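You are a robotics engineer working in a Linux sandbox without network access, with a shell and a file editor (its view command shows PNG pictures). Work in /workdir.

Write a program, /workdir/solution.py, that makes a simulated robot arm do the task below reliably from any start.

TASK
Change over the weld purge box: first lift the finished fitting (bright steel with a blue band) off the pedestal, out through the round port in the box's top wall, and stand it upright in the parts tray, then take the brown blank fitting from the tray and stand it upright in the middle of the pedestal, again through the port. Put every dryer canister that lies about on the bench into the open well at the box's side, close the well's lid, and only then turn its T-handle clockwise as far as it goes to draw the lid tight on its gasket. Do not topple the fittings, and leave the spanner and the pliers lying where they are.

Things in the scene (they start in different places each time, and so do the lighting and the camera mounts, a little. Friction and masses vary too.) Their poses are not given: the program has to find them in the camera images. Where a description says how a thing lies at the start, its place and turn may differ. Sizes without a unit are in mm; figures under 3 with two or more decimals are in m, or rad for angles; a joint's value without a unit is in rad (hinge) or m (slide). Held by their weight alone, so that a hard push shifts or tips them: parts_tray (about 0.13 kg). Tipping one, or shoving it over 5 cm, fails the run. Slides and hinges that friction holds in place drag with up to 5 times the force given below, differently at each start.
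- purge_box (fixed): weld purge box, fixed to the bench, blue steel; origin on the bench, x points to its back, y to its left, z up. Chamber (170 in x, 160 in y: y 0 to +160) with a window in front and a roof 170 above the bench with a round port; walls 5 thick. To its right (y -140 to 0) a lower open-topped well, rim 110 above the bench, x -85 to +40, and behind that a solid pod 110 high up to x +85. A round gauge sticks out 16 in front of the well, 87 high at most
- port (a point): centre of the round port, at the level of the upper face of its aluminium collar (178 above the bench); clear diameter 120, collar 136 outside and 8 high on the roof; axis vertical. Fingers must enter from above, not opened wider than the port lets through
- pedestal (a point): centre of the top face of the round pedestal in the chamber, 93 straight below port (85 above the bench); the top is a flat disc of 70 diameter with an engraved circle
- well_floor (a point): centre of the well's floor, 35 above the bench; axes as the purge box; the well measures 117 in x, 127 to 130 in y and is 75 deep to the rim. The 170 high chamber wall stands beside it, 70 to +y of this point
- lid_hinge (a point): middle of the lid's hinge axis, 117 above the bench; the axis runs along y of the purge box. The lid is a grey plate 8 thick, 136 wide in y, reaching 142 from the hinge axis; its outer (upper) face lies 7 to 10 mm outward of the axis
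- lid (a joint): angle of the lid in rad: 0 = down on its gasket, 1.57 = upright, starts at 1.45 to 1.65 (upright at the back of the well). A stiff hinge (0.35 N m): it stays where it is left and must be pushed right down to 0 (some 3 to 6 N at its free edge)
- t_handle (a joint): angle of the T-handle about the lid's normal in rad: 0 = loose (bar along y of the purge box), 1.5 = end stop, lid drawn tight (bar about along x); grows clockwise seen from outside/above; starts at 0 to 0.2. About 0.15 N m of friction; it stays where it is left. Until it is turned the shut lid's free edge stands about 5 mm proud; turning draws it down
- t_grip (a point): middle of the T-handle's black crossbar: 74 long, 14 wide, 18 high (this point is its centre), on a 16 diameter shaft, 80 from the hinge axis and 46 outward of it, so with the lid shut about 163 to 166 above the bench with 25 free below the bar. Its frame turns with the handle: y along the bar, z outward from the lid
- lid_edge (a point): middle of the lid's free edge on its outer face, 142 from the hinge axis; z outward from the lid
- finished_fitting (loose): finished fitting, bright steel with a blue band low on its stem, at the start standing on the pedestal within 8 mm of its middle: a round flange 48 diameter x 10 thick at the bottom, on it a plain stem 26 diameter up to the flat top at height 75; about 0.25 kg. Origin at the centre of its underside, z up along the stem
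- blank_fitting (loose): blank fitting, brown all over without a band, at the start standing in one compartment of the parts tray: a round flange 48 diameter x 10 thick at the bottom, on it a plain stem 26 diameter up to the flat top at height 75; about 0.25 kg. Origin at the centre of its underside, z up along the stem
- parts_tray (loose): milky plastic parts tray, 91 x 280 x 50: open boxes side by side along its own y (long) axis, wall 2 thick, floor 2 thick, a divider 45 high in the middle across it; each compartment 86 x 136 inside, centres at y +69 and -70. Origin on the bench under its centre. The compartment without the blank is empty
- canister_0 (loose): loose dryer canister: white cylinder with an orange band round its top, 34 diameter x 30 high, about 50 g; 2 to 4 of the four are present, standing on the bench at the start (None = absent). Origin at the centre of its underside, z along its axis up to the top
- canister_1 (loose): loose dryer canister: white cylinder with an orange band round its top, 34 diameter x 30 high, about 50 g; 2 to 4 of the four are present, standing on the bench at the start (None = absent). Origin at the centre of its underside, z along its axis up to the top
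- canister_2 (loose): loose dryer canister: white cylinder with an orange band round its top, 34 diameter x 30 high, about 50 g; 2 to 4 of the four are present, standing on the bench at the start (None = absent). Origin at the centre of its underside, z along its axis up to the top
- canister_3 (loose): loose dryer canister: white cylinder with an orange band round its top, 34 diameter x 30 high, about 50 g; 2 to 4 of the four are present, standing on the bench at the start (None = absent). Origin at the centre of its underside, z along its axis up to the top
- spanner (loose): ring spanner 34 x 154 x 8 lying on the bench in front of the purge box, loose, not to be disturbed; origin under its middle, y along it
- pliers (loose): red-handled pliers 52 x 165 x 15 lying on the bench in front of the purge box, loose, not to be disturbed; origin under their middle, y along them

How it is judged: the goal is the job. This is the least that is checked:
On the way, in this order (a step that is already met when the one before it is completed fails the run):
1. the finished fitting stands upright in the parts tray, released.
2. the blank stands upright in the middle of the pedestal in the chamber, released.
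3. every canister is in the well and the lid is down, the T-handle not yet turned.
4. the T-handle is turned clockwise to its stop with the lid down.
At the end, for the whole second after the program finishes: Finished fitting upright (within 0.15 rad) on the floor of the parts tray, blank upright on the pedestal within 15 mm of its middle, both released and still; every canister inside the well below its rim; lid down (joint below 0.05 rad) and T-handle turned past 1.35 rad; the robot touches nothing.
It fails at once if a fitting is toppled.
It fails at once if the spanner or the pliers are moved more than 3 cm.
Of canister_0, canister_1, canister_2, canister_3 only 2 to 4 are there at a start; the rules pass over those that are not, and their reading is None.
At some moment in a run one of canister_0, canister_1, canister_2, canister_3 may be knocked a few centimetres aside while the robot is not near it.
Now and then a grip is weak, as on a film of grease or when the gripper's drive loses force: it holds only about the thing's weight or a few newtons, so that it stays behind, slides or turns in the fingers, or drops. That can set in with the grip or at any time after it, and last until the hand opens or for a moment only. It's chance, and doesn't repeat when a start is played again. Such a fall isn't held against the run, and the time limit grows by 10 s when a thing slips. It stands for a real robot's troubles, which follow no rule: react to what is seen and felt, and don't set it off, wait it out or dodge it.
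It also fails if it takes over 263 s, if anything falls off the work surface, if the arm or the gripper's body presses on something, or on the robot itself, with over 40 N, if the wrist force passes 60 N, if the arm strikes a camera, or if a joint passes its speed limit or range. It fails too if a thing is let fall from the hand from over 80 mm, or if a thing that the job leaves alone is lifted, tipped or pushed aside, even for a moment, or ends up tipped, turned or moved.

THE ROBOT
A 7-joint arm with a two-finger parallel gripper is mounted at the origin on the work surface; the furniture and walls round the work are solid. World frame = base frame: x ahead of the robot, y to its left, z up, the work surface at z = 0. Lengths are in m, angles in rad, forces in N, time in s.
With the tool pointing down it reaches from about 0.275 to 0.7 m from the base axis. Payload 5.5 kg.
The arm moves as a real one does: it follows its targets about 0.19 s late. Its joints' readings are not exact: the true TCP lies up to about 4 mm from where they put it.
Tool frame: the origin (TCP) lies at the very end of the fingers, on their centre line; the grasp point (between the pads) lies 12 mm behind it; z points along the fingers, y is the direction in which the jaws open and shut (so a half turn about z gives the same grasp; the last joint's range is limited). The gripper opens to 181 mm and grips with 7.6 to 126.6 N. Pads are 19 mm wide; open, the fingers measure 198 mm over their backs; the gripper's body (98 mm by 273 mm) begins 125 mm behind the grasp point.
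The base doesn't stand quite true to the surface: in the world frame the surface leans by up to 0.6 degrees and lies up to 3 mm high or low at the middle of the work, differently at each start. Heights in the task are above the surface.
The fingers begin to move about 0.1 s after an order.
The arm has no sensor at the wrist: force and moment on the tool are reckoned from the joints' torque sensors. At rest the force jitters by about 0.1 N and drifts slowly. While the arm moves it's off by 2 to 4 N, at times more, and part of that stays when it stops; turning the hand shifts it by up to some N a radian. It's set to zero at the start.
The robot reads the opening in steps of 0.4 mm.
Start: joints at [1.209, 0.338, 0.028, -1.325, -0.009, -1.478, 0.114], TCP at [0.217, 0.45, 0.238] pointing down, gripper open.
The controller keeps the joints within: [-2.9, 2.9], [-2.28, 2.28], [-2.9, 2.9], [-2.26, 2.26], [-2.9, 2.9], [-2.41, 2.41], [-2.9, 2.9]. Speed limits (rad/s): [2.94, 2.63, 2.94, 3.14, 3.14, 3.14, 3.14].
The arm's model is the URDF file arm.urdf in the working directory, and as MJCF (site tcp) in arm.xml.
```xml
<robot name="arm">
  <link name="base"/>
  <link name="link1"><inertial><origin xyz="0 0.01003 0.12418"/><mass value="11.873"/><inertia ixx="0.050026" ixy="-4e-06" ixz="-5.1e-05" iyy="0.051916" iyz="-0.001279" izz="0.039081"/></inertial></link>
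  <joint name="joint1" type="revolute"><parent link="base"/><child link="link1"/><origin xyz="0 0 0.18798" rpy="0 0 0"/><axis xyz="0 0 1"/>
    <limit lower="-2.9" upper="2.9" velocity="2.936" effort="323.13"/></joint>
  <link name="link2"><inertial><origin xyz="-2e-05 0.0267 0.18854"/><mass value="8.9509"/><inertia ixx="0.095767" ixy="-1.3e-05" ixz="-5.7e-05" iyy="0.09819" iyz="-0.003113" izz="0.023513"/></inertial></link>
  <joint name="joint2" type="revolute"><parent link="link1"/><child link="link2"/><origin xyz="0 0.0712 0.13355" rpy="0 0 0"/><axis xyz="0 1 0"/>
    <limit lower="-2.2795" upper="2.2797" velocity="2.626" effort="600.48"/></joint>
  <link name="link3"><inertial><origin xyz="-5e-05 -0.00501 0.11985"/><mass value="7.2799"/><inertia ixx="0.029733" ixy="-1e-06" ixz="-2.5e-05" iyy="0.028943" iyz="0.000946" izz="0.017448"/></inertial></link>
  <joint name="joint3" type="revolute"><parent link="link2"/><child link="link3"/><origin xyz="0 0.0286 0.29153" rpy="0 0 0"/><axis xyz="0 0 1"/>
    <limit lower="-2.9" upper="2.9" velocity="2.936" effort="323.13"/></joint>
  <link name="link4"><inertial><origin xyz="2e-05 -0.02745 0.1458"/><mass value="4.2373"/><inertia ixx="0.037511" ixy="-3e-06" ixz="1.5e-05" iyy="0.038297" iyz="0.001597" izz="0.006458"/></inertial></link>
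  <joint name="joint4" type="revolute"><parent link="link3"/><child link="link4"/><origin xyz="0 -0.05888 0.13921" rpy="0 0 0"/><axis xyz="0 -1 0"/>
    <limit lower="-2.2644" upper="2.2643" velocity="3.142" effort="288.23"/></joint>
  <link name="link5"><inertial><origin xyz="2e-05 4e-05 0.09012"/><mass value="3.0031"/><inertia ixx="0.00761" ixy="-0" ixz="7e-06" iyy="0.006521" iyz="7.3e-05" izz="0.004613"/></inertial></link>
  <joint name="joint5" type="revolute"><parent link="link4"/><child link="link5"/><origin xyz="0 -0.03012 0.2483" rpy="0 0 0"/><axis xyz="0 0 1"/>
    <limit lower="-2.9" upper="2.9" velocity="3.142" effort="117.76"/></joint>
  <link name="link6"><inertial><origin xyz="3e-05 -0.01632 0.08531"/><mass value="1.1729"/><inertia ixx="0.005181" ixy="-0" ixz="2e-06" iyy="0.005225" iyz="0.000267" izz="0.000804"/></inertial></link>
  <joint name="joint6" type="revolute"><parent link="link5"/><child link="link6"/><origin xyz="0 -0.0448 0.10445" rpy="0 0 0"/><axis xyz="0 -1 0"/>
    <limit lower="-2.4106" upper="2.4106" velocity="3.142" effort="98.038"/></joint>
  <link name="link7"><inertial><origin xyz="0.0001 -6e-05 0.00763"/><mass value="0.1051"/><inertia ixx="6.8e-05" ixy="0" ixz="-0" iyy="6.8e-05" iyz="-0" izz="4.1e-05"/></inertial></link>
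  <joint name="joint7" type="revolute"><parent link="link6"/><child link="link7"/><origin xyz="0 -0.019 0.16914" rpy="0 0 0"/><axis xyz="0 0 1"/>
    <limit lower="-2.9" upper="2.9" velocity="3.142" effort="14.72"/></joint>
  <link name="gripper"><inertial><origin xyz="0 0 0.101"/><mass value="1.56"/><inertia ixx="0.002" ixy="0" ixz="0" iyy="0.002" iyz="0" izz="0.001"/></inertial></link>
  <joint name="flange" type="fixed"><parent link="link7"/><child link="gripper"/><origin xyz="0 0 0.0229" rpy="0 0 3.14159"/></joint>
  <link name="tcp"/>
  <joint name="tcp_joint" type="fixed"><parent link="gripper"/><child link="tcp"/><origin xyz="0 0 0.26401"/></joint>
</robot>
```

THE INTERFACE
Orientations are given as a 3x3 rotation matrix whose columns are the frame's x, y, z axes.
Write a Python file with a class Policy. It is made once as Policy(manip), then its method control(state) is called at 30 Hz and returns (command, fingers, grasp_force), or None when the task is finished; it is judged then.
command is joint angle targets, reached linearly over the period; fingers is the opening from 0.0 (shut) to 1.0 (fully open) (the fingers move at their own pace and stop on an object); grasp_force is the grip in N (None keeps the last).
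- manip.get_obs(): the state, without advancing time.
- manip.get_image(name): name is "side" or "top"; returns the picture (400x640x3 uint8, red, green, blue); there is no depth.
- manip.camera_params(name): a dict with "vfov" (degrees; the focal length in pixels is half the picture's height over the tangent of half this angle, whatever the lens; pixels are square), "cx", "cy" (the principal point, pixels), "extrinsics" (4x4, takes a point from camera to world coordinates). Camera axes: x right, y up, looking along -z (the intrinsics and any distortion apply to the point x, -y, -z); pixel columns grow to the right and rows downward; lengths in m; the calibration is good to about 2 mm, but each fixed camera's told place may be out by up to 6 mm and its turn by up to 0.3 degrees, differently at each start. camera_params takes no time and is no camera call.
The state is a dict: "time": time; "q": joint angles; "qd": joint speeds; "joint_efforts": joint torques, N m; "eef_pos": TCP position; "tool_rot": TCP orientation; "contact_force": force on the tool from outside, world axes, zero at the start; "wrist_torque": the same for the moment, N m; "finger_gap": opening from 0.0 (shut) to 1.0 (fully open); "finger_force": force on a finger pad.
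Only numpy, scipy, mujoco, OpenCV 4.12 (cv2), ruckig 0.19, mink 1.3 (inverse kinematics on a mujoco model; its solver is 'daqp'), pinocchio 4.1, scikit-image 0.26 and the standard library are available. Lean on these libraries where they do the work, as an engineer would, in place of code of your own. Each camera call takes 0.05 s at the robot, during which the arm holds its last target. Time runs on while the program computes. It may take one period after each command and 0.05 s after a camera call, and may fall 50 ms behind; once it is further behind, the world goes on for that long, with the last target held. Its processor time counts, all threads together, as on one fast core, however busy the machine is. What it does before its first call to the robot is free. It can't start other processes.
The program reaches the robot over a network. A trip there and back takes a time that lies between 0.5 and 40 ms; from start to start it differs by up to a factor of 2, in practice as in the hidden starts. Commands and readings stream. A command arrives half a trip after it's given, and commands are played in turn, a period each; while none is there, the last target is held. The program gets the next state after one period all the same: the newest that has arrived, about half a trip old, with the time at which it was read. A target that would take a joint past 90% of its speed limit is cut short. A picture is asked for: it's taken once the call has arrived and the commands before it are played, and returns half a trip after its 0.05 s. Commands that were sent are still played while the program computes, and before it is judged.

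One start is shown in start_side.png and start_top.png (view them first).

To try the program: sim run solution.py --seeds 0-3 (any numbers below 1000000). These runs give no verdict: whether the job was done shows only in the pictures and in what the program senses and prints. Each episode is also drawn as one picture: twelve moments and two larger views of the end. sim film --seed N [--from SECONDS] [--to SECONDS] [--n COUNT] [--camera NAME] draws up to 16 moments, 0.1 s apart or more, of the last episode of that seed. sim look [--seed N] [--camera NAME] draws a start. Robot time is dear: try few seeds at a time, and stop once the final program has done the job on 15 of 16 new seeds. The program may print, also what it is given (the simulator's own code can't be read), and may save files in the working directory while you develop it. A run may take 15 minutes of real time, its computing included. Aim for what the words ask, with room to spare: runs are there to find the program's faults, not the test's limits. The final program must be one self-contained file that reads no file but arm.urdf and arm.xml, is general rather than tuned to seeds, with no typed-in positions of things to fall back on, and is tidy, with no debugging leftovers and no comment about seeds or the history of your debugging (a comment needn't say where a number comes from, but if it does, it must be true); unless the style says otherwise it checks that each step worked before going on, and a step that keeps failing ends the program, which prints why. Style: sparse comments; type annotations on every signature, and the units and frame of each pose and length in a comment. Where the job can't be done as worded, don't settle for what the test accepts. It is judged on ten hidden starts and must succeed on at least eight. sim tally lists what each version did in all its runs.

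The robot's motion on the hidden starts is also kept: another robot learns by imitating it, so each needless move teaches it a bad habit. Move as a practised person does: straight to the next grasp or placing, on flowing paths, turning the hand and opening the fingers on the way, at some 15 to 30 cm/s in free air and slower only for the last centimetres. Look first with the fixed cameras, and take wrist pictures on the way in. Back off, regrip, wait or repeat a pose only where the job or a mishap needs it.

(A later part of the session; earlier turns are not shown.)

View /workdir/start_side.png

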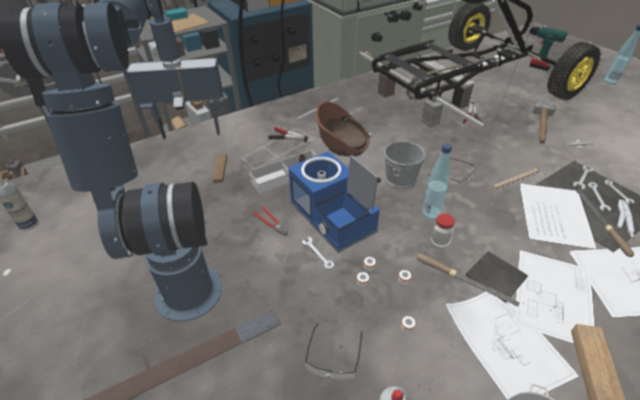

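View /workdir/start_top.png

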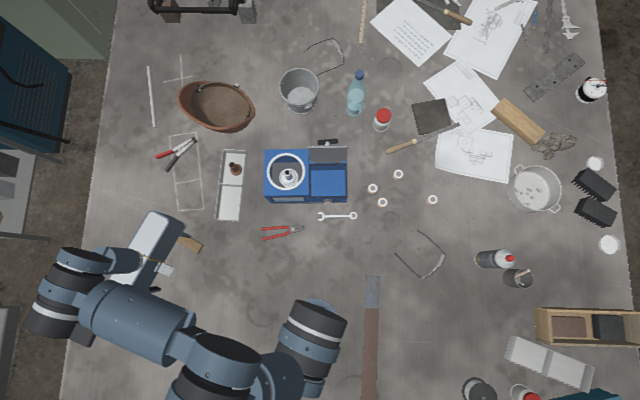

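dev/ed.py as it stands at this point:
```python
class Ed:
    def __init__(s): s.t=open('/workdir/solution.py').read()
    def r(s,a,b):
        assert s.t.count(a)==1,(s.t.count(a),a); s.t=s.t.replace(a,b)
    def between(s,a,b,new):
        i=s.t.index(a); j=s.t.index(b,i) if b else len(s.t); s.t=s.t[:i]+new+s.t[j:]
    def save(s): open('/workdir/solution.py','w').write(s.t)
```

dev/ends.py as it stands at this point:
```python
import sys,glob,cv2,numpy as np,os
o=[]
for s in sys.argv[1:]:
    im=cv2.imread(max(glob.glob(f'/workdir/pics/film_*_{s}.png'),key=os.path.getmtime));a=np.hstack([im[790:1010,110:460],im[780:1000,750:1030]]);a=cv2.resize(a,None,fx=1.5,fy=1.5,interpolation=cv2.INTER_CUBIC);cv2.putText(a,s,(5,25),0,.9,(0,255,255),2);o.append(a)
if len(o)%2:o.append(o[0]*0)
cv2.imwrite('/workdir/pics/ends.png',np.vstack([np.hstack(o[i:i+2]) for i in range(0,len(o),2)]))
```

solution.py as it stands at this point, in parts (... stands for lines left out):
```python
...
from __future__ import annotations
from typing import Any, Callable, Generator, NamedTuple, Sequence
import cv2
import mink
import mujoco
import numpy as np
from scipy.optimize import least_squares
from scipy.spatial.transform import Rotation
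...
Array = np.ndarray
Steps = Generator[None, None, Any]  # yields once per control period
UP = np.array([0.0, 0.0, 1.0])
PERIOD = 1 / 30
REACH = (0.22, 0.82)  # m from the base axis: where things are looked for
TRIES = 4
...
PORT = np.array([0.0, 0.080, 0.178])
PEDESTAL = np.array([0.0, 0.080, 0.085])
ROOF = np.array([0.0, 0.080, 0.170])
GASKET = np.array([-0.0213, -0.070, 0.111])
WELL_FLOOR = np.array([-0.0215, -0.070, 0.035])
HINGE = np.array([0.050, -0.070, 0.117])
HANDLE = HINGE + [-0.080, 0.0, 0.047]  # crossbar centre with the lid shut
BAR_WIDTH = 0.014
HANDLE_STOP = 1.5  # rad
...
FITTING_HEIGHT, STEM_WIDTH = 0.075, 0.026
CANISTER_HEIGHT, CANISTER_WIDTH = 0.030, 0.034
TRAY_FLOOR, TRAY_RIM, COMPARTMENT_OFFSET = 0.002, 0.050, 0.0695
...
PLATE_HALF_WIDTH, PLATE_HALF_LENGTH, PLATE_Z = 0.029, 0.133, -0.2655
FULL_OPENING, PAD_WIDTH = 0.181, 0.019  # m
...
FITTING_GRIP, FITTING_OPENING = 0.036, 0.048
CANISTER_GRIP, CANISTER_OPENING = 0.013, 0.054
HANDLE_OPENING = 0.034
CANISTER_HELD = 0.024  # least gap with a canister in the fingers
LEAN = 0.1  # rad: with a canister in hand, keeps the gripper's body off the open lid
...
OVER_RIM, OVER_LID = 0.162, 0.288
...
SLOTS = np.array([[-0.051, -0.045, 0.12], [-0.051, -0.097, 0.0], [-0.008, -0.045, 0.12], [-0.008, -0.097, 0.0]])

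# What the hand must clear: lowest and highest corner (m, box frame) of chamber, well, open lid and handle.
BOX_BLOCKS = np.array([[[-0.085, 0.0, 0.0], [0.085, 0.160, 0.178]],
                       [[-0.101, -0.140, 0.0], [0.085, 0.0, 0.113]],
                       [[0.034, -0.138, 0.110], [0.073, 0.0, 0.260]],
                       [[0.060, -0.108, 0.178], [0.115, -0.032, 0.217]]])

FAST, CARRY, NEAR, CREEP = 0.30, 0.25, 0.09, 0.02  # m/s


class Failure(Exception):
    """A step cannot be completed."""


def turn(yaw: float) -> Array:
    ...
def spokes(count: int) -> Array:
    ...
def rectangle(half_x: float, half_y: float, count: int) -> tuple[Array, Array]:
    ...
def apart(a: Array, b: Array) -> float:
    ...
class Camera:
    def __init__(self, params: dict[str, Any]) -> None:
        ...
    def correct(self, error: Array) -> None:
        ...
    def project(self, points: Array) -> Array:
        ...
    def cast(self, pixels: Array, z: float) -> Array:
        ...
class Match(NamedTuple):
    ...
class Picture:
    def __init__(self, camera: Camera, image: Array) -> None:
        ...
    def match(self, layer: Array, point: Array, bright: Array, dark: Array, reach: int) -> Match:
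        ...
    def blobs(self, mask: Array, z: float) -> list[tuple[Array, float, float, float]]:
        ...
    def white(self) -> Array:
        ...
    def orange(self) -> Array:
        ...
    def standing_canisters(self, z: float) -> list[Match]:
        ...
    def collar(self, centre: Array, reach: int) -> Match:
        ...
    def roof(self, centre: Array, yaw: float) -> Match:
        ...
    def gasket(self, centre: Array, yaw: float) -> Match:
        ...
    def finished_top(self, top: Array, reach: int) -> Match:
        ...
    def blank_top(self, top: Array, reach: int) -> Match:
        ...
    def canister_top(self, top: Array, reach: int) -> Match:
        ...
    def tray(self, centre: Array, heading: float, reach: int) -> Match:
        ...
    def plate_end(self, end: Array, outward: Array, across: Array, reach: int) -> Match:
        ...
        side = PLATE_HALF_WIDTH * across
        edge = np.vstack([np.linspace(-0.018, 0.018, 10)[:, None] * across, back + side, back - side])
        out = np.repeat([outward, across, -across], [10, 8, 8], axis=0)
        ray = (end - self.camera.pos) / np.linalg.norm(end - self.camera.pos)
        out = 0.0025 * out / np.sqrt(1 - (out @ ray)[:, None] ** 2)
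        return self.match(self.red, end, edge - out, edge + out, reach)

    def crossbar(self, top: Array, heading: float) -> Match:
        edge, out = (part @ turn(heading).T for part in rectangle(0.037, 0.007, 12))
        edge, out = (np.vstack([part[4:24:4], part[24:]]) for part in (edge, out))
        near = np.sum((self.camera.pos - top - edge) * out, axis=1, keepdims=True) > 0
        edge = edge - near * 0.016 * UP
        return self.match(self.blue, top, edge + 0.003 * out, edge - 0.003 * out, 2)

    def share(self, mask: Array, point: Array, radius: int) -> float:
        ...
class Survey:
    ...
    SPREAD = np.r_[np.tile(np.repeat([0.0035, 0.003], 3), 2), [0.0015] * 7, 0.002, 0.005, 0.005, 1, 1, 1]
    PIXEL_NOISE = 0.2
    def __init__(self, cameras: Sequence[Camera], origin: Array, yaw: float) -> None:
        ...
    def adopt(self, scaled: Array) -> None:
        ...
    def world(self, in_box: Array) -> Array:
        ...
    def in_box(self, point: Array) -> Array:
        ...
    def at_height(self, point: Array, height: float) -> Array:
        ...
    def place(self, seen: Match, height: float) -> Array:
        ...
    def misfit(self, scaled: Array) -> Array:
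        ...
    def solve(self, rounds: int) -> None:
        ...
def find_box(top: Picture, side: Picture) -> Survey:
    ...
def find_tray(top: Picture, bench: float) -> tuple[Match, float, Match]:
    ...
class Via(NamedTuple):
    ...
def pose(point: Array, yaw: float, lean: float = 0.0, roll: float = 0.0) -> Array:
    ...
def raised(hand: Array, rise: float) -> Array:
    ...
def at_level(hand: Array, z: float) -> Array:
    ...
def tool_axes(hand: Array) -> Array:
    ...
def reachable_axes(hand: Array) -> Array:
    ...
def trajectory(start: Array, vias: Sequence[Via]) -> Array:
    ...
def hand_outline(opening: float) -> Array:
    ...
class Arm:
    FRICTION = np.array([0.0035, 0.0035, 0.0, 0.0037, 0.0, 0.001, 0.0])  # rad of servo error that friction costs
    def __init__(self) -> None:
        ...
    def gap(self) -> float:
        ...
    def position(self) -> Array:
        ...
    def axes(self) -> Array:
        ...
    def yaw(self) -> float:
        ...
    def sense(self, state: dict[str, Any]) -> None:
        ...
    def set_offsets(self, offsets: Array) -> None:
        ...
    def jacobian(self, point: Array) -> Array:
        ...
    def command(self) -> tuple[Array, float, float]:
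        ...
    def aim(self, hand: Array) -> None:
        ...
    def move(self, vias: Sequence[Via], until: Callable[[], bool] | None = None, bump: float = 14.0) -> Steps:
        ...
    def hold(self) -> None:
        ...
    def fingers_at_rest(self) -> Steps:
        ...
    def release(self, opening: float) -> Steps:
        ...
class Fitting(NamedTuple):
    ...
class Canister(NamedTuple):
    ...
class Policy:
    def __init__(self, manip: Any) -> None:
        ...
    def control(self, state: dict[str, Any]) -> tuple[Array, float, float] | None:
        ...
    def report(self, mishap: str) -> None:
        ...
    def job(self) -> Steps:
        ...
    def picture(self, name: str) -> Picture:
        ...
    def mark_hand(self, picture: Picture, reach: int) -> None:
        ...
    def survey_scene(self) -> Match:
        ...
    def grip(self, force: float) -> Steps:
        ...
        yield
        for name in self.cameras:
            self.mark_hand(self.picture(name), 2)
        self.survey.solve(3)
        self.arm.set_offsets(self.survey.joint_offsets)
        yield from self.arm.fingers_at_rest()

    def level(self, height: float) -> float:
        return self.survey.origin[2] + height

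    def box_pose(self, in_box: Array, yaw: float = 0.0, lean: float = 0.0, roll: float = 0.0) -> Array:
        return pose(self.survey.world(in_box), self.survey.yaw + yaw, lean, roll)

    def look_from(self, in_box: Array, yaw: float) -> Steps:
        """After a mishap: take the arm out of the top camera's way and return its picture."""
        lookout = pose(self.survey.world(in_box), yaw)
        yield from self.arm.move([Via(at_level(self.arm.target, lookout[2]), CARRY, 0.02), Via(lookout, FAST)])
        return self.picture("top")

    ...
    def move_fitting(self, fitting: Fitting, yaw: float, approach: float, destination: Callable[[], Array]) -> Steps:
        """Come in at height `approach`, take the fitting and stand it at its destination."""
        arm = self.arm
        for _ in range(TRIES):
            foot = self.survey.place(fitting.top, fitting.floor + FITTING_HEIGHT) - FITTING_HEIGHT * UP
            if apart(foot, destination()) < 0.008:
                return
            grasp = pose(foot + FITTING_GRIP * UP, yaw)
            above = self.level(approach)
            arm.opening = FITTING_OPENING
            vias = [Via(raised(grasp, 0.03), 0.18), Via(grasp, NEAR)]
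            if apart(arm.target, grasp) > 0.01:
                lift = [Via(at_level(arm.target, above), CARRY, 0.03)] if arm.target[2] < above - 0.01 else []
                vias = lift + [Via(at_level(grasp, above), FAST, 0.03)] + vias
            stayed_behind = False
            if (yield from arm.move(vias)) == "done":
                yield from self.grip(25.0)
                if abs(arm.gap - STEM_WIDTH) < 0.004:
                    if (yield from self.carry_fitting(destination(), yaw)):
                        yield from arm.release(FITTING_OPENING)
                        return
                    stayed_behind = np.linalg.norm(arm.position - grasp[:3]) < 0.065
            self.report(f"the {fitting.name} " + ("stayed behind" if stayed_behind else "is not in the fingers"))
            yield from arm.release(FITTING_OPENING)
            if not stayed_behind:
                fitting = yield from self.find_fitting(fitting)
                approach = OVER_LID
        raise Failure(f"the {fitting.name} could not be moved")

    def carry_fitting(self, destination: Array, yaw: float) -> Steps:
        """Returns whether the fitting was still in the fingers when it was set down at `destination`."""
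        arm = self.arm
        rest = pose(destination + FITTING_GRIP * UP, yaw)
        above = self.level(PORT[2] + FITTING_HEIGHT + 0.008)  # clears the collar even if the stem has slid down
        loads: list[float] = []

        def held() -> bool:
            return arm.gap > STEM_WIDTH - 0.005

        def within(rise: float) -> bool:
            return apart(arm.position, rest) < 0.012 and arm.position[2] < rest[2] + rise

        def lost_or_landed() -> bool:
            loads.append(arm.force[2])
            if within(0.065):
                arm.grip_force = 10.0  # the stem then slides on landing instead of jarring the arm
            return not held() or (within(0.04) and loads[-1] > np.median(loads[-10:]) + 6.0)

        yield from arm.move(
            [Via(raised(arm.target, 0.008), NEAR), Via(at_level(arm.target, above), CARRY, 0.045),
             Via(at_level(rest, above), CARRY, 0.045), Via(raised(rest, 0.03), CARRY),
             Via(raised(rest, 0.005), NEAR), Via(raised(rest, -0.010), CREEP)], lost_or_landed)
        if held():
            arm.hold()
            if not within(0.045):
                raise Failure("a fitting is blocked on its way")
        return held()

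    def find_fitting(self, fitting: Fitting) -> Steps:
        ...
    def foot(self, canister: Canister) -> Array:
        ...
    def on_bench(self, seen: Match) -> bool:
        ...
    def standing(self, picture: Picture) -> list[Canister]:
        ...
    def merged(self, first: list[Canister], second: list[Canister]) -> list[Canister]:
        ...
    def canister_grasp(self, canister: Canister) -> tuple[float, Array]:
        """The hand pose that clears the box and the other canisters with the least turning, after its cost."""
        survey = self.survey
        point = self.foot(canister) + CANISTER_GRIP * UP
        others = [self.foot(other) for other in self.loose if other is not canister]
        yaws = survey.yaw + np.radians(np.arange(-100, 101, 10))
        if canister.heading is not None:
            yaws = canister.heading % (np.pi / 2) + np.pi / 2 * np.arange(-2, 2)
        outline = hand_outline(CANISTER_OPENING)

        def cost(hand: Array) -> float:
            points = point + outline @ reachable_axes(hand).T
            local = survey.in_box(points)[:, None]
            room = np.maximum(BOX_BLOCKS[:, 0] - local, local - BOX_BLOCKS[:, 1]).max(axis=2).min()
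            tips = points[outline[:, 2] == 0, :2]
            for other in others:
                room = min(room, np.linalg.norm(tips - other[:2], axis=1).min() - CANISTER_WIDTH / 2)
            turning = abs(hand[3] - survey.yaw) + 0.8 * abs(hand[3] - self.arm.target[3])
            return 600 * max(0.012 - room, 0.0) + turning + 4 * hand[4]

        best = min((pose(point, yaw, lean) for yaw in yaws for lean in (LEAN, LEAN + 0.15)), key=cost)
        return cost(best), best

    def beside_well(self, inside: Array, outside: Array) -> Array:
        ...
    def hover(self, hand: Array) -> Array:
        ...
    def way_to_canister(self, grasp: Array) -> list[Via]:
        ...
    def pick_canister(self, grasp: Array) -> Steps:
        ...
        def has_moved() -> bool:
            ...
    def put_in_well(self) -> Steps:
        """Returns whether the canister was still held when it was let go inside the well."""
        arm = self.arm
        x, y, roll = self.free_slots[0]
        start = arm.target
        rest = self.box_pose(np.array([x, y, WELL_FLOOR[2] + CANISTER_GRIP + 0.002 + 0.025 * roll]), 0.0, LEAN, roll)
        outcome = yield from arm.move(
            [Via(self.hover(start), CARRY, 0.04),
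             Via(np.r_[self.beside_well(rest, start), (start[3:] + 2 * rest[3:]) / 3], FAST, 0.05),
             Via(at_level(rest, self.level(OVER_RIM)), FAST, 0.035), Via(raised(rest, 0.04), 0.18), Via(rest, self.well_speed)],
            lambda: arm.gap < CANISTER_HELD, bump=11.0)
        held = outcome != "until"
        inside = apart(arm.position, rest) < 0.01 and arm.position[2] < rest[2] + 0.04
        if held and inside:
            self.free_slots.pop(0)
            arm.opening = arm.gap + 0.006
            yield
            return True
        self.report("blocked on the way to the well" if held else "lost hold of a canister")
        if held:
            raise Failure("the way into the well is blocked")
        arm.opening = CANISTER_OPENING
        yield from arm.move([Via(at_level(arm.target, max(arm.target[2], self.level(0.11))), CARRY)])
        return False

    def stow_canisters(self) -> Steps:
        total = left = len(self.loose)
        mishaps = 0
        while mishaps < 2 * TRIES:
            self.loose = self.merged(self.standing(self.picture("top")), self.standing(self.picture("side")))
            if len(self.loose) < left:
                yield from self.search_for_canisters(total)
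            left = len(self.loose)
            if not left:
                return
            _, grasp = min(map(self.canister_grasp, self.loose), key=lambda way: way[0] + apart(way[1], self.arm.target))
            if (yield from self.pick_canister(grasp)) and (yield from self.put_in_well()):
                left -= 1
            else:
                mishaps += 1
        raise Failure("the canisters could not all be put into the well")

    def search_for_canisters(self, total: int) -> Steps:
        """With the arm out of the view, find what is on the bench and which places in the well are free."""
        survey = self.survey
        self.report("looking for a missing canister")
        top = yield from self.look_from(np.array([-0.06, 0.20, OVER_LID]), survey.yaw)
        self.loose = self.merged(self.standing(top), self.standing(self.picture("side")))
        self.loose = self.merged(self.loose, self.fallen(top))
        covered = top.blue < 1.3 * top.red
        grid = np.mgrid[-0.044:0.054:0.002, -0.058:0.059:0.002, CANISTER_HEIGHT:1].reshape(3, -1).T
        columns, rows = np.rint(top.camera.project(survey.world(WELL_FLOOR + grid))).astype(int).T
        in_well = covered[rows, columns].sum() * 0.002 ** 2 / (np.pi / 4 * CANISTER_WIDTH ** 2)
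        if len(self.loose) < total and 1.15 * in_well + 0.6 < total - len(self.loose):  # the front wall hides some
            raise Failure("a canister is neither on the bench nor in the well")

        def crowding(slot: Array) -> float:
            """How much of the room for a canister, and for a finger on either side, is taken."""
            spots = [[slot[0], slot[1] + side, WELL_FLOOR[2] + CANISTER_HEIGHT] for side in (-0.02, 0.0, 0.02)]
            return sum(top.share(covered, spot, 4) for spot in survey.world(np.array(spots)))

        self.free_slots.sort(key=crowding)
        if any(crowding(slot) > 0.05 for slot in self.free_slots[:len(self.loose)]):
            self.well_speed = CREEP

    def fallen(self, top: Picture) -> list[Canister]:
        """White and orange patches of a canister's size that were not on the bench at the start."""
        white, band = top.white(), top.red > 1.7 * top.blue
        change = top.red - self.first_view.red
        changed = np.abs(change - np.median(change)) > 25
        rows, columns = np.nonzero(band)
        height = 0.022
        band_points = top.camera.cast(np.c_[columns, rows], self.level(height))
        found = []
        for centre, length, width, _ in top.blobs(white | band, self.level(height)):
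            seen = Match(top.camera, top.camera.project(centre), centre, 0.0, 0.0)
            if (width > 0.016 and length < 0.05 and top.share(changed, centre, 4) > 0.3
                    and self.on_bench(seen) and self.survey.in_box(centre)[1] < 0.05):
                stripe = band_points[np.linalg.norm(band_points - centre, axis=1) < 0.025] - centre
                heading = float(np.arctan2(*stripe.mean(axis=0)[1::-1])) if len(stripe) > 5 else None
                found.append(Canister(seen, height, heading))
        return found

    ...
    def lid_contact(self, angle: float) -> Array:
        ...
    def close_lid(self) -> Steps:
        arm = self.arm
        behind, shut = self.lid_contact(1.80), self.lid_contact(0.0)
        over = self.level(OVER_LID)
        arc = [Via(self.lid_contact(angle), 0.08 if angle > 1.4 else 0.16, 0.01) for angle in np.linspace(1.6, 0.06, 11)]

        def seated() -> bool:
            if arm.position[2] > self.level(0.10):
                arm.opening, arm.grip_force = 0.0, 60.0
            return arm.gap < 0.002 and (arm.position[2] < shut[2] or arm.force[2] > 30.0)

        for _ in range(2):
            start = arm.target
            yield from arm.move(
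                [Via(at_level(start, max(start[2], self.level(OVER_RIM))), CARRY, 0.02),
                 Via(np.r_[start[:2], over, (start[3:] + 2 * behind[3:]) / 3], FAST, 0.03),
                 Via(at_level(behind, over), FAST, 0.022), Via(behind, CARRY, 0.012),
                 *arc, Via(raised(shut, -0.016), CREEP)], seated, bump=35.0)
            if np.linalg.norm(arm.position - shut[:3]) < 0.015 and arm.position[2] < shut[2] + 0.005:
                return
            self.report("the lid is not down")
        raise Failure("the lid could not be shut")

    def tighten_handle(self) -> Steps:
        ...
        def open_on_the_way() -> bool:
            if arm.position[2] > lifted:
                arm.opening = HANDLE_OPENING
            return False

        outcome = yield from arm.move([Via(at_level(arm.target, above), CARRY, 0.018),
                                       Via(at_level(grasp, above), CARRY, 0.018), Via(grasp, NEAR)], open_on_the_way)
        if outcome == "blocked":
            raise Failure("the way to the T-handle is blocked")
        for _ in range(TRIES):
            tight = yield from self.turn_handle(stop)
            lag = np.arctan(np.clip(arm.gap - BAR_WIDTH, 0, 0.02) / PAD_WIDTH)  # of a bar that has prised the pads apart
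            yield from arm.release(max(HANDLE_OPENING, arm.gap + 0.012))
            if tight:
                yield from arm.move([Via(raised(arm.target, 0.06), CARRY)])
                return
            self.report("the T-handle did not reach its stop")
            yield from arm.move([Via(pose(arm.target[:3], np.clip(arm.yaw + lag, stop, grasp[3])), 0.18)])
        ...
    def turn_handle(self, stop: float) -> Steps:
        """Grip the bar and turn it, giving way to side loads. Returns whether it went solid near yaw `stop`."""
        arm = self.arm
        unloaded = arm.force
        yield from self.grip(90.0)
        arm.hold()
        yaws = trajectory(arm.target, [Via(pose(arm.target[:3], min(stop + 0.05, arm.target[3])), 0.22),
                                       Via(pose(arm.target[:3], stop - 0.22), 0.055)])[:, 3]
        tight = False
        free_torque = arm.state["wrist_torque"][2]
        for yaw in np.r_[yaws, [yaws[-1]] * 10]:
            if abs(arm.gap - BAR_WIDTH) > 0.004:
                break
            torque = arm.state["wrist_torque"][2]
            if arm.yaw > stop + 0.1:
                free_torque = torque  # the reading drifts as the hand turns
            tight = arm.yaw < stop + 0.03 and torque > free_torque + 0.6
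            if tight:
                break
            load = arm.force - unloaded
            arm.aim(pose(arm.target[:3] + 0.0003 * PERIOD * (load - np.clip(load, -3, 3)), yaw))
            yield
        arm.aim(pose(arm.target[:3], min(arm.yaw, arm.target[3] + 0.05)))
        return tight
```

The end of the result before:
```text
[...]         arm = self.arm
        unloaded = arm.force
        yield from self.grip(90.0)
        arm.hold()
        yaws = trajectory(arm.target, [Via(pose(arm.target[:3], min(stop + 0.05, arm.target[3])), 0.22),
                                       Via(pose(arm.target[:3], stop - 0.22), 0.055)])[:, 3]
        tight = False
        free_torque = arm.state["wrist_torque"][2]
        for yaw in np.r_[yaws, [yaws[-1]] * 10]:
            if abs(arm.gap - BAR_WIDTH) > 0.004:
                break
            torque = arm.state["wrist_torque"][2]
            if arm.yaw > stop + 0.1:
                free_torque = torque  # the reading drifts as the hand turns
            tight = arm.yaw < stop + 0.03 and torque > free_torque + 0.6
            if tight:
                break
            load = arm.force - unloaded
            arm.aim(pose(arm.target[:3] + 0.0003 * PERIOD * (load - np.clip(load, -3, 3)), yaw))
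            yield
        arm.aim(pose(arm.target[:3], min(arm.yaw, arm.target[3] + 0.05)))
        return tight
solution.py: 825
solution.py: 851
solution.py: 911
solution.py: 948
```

```bash
cd /workdir/dev; python3 - <<'E'
from ed import Ed
e=Ed()
e.between("    def crossbar","    def share","")
e.r("if len(self.loose) < total and 1.15 * in_well + 0.6 < total - len(self.loose):  # the front wall hides some","if len(self.loose) + in_well < total - 0.8:  # the front wall may hide part of one")
e.r('''Via(raised(rest, 0.04), 0.18), Via(rest, self.well_speed)],
            lambda''','''Via(raised(rest, 0.04), EASY),
             Via(rest, self.well_speed)], lambda''')
e.r("Via(raised(grasp, 0.03), 0.18)","Via(raised(grasp, 0.03), EASY)")
e.r("grasp[3])), 0.18)","grasp[3])), EASY)")
e.r("FAST, CARRY, NEAR, CREEP = 0.30, 0.25, 0.09","FAST, CARRY, EASY, NEAR, CREEP = 0.30, 0.25, 0.18, 0.09")
e.r('''            _, grasp = min(map(self.canister_grasp, self.loose), key=''','''            ways = map(self.canister_grasp, self.loose)
            _, grasp = min(ways, key=''')
e.r("else 0.16, 0.01) for angle","else 0.16, 0.01)\n               for angle")
e.r("  # of a bar that has prised the pads apart","  # a lagging bar spreads the pads")
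e.r('"""The hand pose that clears the box and the other canisters with the least turning, after its cost."""','"""Cost and hand pose of the grasp that clears the box and the other canisters with least turning."""')
e.r('''        if held():
            arm.hold()
            if not within(0.045):
                raise Failure("a fitting is blocked on its way")
''','''        if held() or arm.target[2] < arm.position[2] - 0.01:
            arm.hold()
        if held() and not within(0.045):
            raise Failure("a fitting is blocked on its way")
''')
e.r('''        grid = np.mgrid[-0.044''','''        # Points 2 mm apart on the level of the canisters' tops: m from the well's floor, box axes.
        grid = np.mgrid[-0.044''')
e.r('''    def level(self, height: float) -> float:
''','''    def level(self, height: float) -> float:
        """World z of a height at the box."""
''')
e.r('''        return pose(self.survey.world(in_box), self.survey.yaw + yaw''','''        """World hand pose for a point and yaw in the box frame."""
        return pose(self.survey.world(in_box), self.survey.yaw + yaw''')
e.r("take the arm out of the top camera's way and return its picture.","go to a point (box frame) out of the top camera's way and return its picture.")
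e.r("        height = 0.022\n","        height = 0.022  # m, of the middle of what is seen\n")
e.r("            load = arm.force - unloaded\n            arm.aim(pose(arm.target[:3] + 0.0003 * PERIOD","            load = arm.force - unloaded\n            arm.aim(pose(arm.target[:3] + give * PERIOD")
e.r("        unloaded = arm.force\n","        give = 0.0003  # m/s per N\n        unloaded = arm.force\n")
e.save()
E
cd ..; awk 'length>120{print FNR}' solution.py; wc -l solution.py; grep -n "print(" solution.py; sim run solution.py --seeds 100-107 | grep -v -e drawn -e printed; python3 dev/ends.py $(seq 100 107)
```

View /workdir/pics/ends.png

```text
979 solution.py
555:            print("Changeover complete.")
558:            print(f"Stopped: {failure}.")
563:        print(f"{self.arm.state['time']:.1f} s: {mishap}")
seed 100: ran (35.59 s, 0.07 s of it while the program computed)
  peaks (forces smoothed over 0.04 s; joint_speed as a share of its limit): {'wrist_N': 19.38, 'joint_speed': 0.44}
    Changeover complete.
seed 101: ran (50.84 s, 0.08 s of it while the program computed)
  peaks (forces smoothed over 0.04 s; joint_speed as a share of its limit): {'wrist_N': 17.35, 'joint_speed': 0.43}
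    29.3 s: lost hold of a canister
    Changeover complete.
seed 102: ran (36.43 s, 0.07 s of it while the program computed)
  peaks (forces smoothed over 0.04 s; joint_speed as a share of its limit): {'wrist_N': 19.51, 'joint_speed': 0.45}
    Changeover complete.
seed 103: ran (34.37 s, 0.08 s of it while the program computed)
  peaks (forces smoothed over 0.04 s; joint_speed as a share of its limit): {'wrist_N': 22.15, 'joint_speed': 0.45}
    Changeover complete.
seed 104: ran (35.82 s, 0.07 s of it while the program computed)
  peaks (forces smoothed over 0.04 s; joint_speed as a share of its limit): {'wrist_N': 19.16, 'joint_speed': 0.44}
    Changeover complete.
seed 105: ran (48.36 s, 0.07 s of it while the program computed)
  peaks (forces smoothed over 0.04 s; joint_speed as a share of its limit): {'wrist_N': 20.8, 'joint_speed': 0.44}
    Changeover complete.
seed 106: ran (41.22 s, 0.08 s of it while the program computed)
  peaks (forces smoothed over 0.04 s; joint_speed as a share of its limit): {'wrist_N': 19.14, 'joint_speed': 0.41}
    Changeover complete.
seed 107: ran (35.38 s, 0.07 s of it while the program computed)
  peaks (forces smoothed over 0.04 s; joint_speed as a share of its limit): {'wrist_N': 19.15, 'joint_speed': 0.45}
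    Changeover complete.
8 run
```

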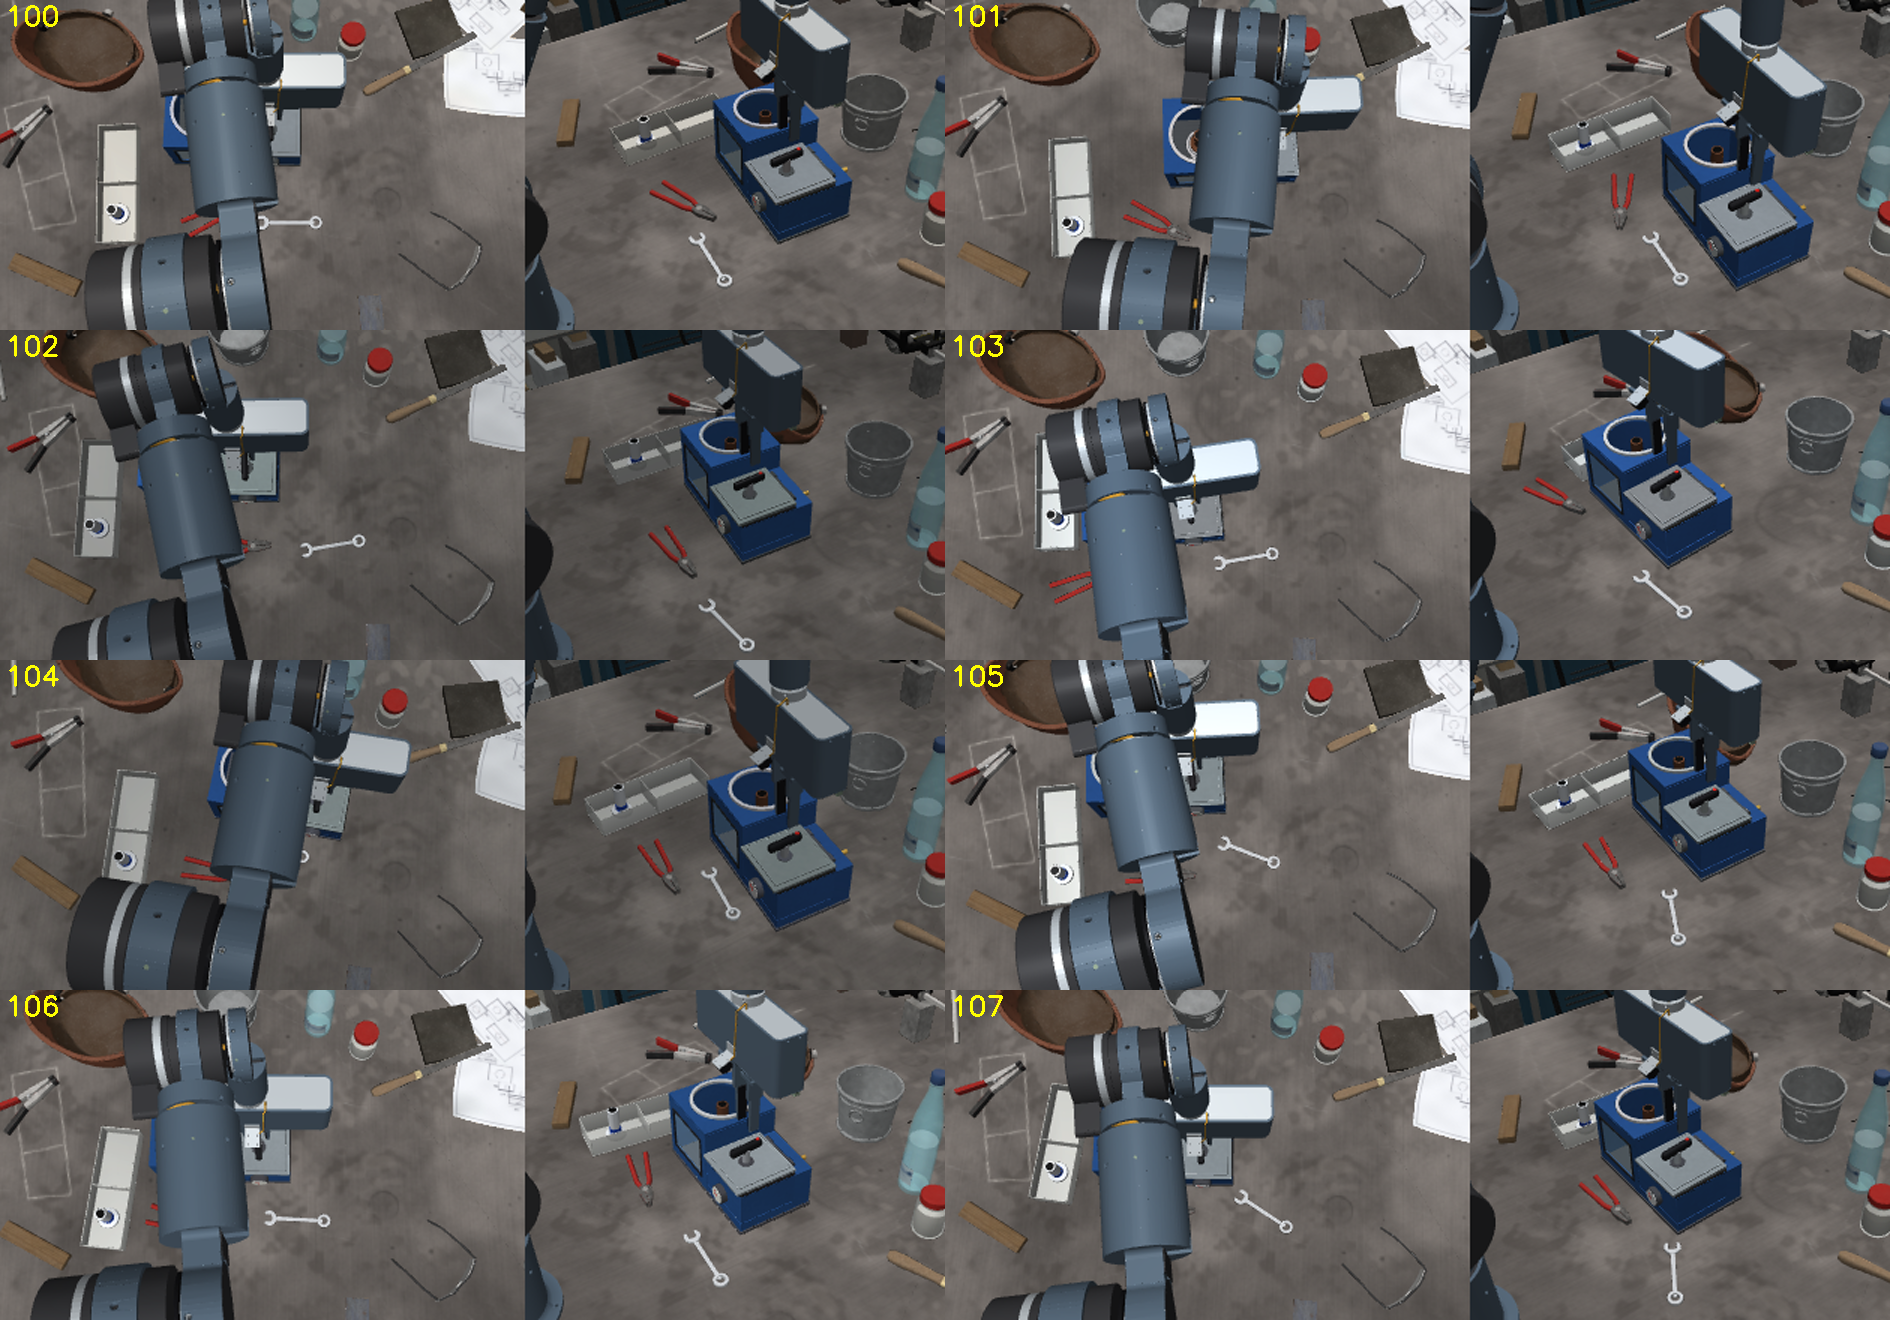

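```bash
cd /workdir; sim run solution.py --seeds 108-115 | grep -v -e drawn -e printed; python3 dev/ends.py $(seq 108 115); sim tally
```

View /workdir/pics/ends.png

```text
seed 108: ran (41.6 s, 0.08 s of it while the program computed)
  peaks (forces smoothed over 0.04 s; joint_speed as a share of its limit): {'wrist_N': 21.56, 'joint_speed': 0.58}
    Changeover complete.
seed 109: ran (43.78 s, 0.07 s of it while the program computed)
  peaks (forces smoothed over 0.04 s; joint_speed as a share of its limit): {'wrist_N': 19.85, 'joint_speed': 0.39}
    23.2 s: lost hold of a canister
    Changeover complete.
seed 110: ran (44.32 s, 0.07 s of it while the program computed)
  peaks (forces smoothed over 0.04 s; joint_speed as a share of its limit): {'wrist_N': 19.68, 'joint_speed': 0.41}
    22.9 s: lost hold of a canister
    Changeover complete.
seed 111: ran (35.08 s, 0.07 s of it while the program computed)
  peaks (forces smoothed over 0.04 s; joint_speed as a share of its limit): {'wrist_N': 19.82, 'joint_speed': 0.44}
    Changeover complete.
seed 112: ran (40.47 s, 0.07 s of it while the program computed)
  peaks (forces smoothed over 0.04 s; joint_speed as a share of its limit): {'wrist_N': 20.86, 'joint_speed': 0.44}
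    Changeover complete.
seed 113: ran (47.13 s, 0.07 s of it while the program computed)
  peaks (forces smoothed over 0.04 s; joint_speed as a share of its limit): {'wrist_N': 21.26, 'joint_speed': 0.44}
    Changeover complete.
seed 114: ran (41.65 s, 0.06 s of it while the program computed)
  peaks (forces smoothed over 0.04 s; joint_speed as a share of its limit): {'wrist_N': 20.2, 'joint_speed': 0.53}
    Changeover complete.
seed 115: ran (49.93 s, 0.07 s of it while the program computed)
  peaks (forces smoothed over 0.04 s; joint_speed as a share of its limit): {'wrist_N': 19.83, 'joint_speed': 0.55}
    34.7 s: lost hold of a canister
    Changeover complete.
8 run
version 1, dev/grab.py: 14 runs, on seeds 0-13; peak wrist force 0 N, highest fall 0 mm, largest shift of a thing to be left alone 0 mm
version 2, dev/calib.py: 1 runs, on seeds 3; peak wrist force 65 N, highest fall 0 mm, largest shift of a thing to be left alone 0 mm
version 3, dev/calib.py: 1 runs, on seeds 3; peak wrist force 2 N, highest fall 0 mm, largest shift of a thing to be left alone 0 mm
version 4, dev/logged.py: 1 runs, on seeds 3; peak wrist force 48 N, highest fall 0 mm, largest shift of a thing to be left alone 0 mm
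version 5, dev/logged.py: 3 runs, on seeds 0-2; peak wrist force 56 N, highest fall 2 mm, largest shift of a thing to be left alone 0 mm
version 6, dev/logged.py: 2 runs, on seeds 1-2; peak wrist force 18 N, highest fall 0 mm, largest shift of a thing to be left alone 0 mm
version 7, dev/logged.py: 6 runs, on seeds 4-9; peak wrist force 24 N, highest fall 2 mm, largest shift of a thing to be left alone 0 mm
version 8, dev/logged.py: 1 runs, on seeds 12; peak wrist force 42 N, highest fall 31 mm, largest shift of a thing to be left alone 0 mm
version 9, dev/logged.py: 1 runs, on seeds 10; peak wrist force 55 N, highest fall 0 mm, largest shift of a thing to be left alone 0 mm
version 10, dev/logged.py: 1 runs, on seeds 10; peak wrist force 120 N, highest fall 21 mm, largest shift of a thing to be left alone 0 mm
version 11, dev/logged.py: 1 runs, on seeds 11; peak wrist force 21 N, highest fall 4 mm, largest shift of a thing to be left alone 0 mm
version 12, solution.py as it stands: 16 runs, on seeds 100-115; peak wrist force 22 N, highest fall 4 mm, largest shift of a thing to be left alone 0 mm
```

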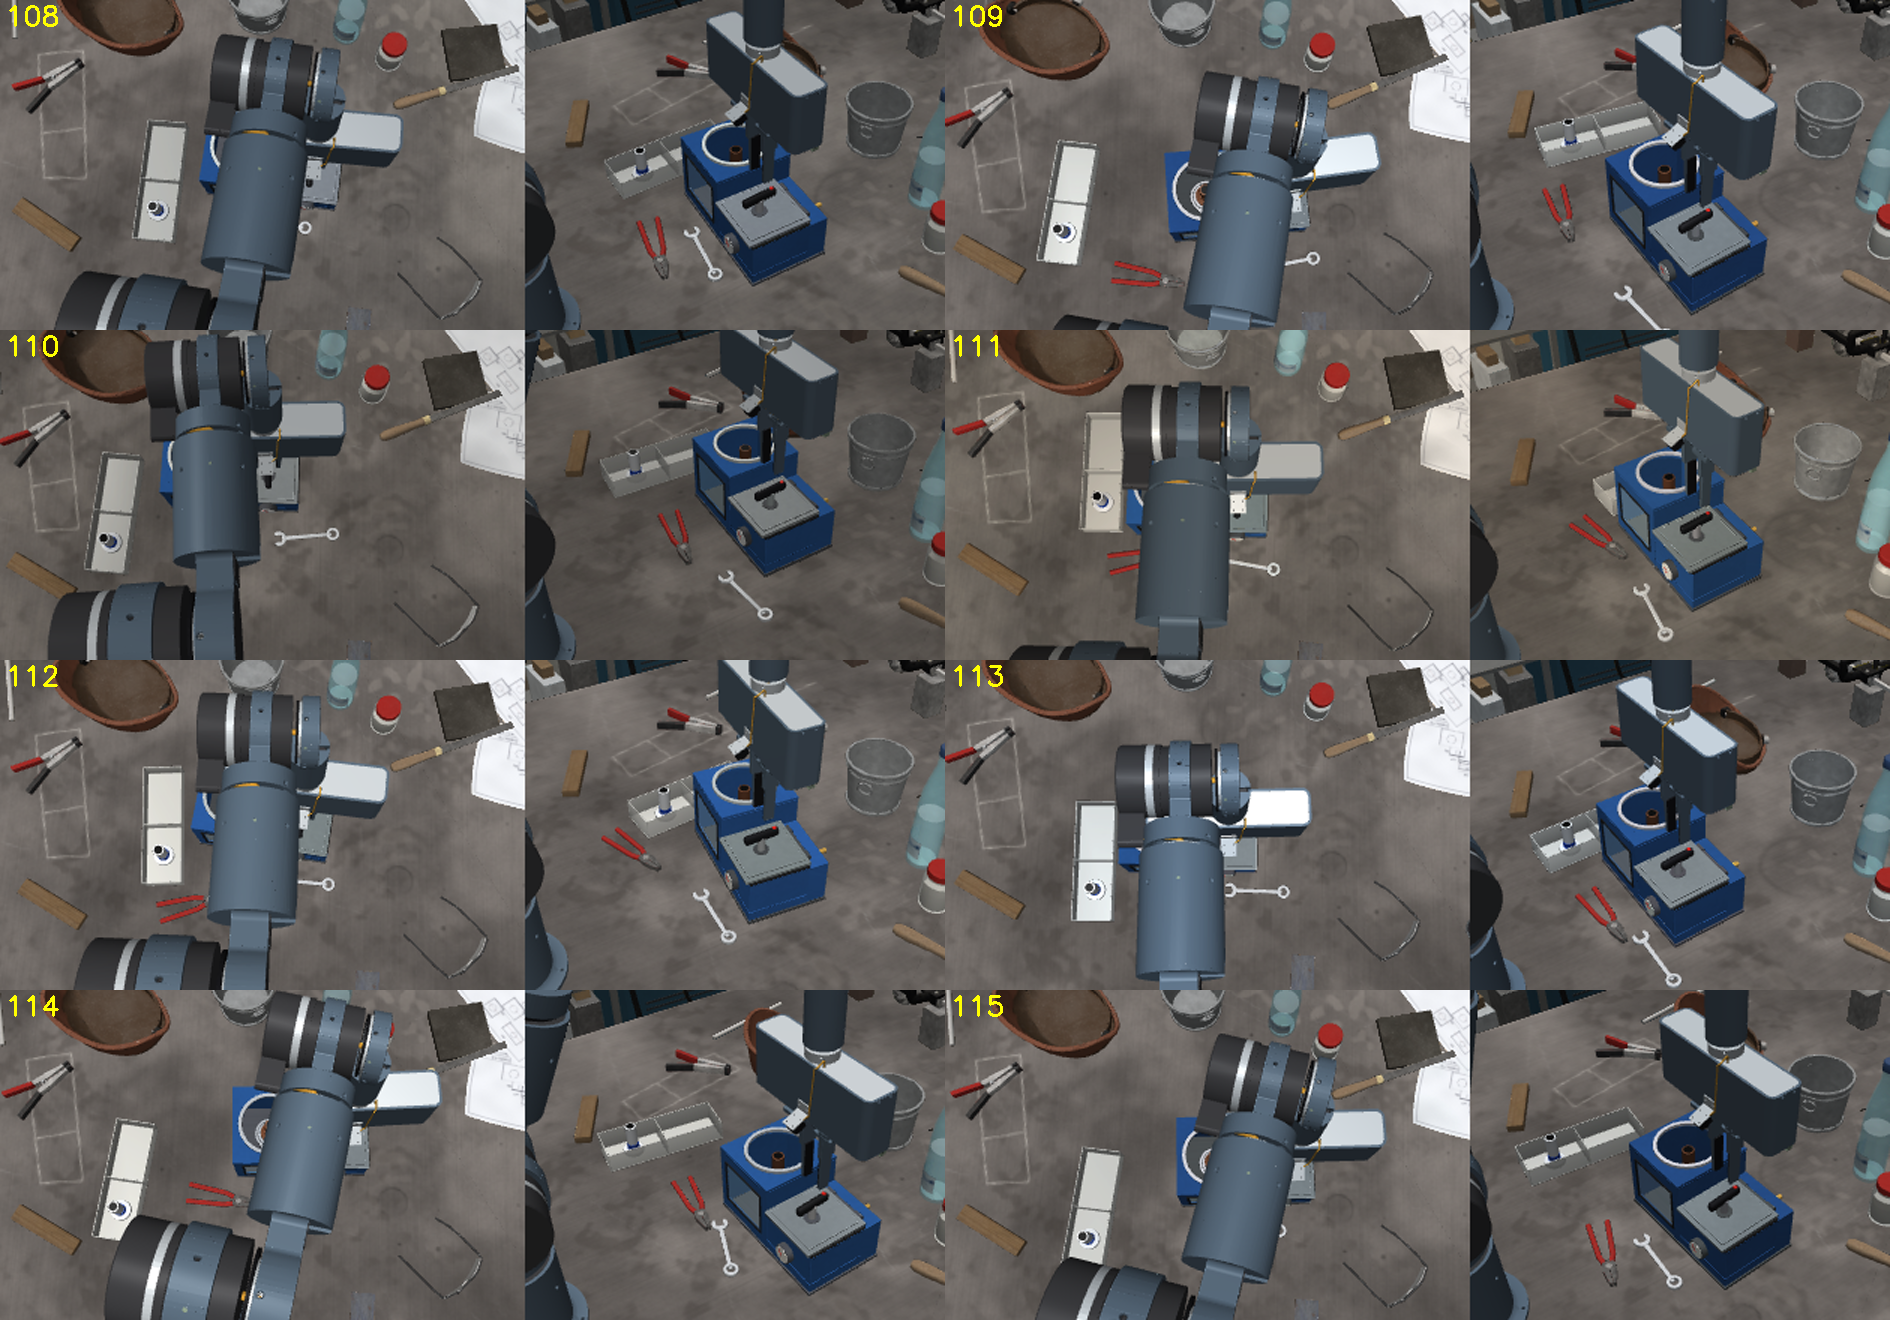

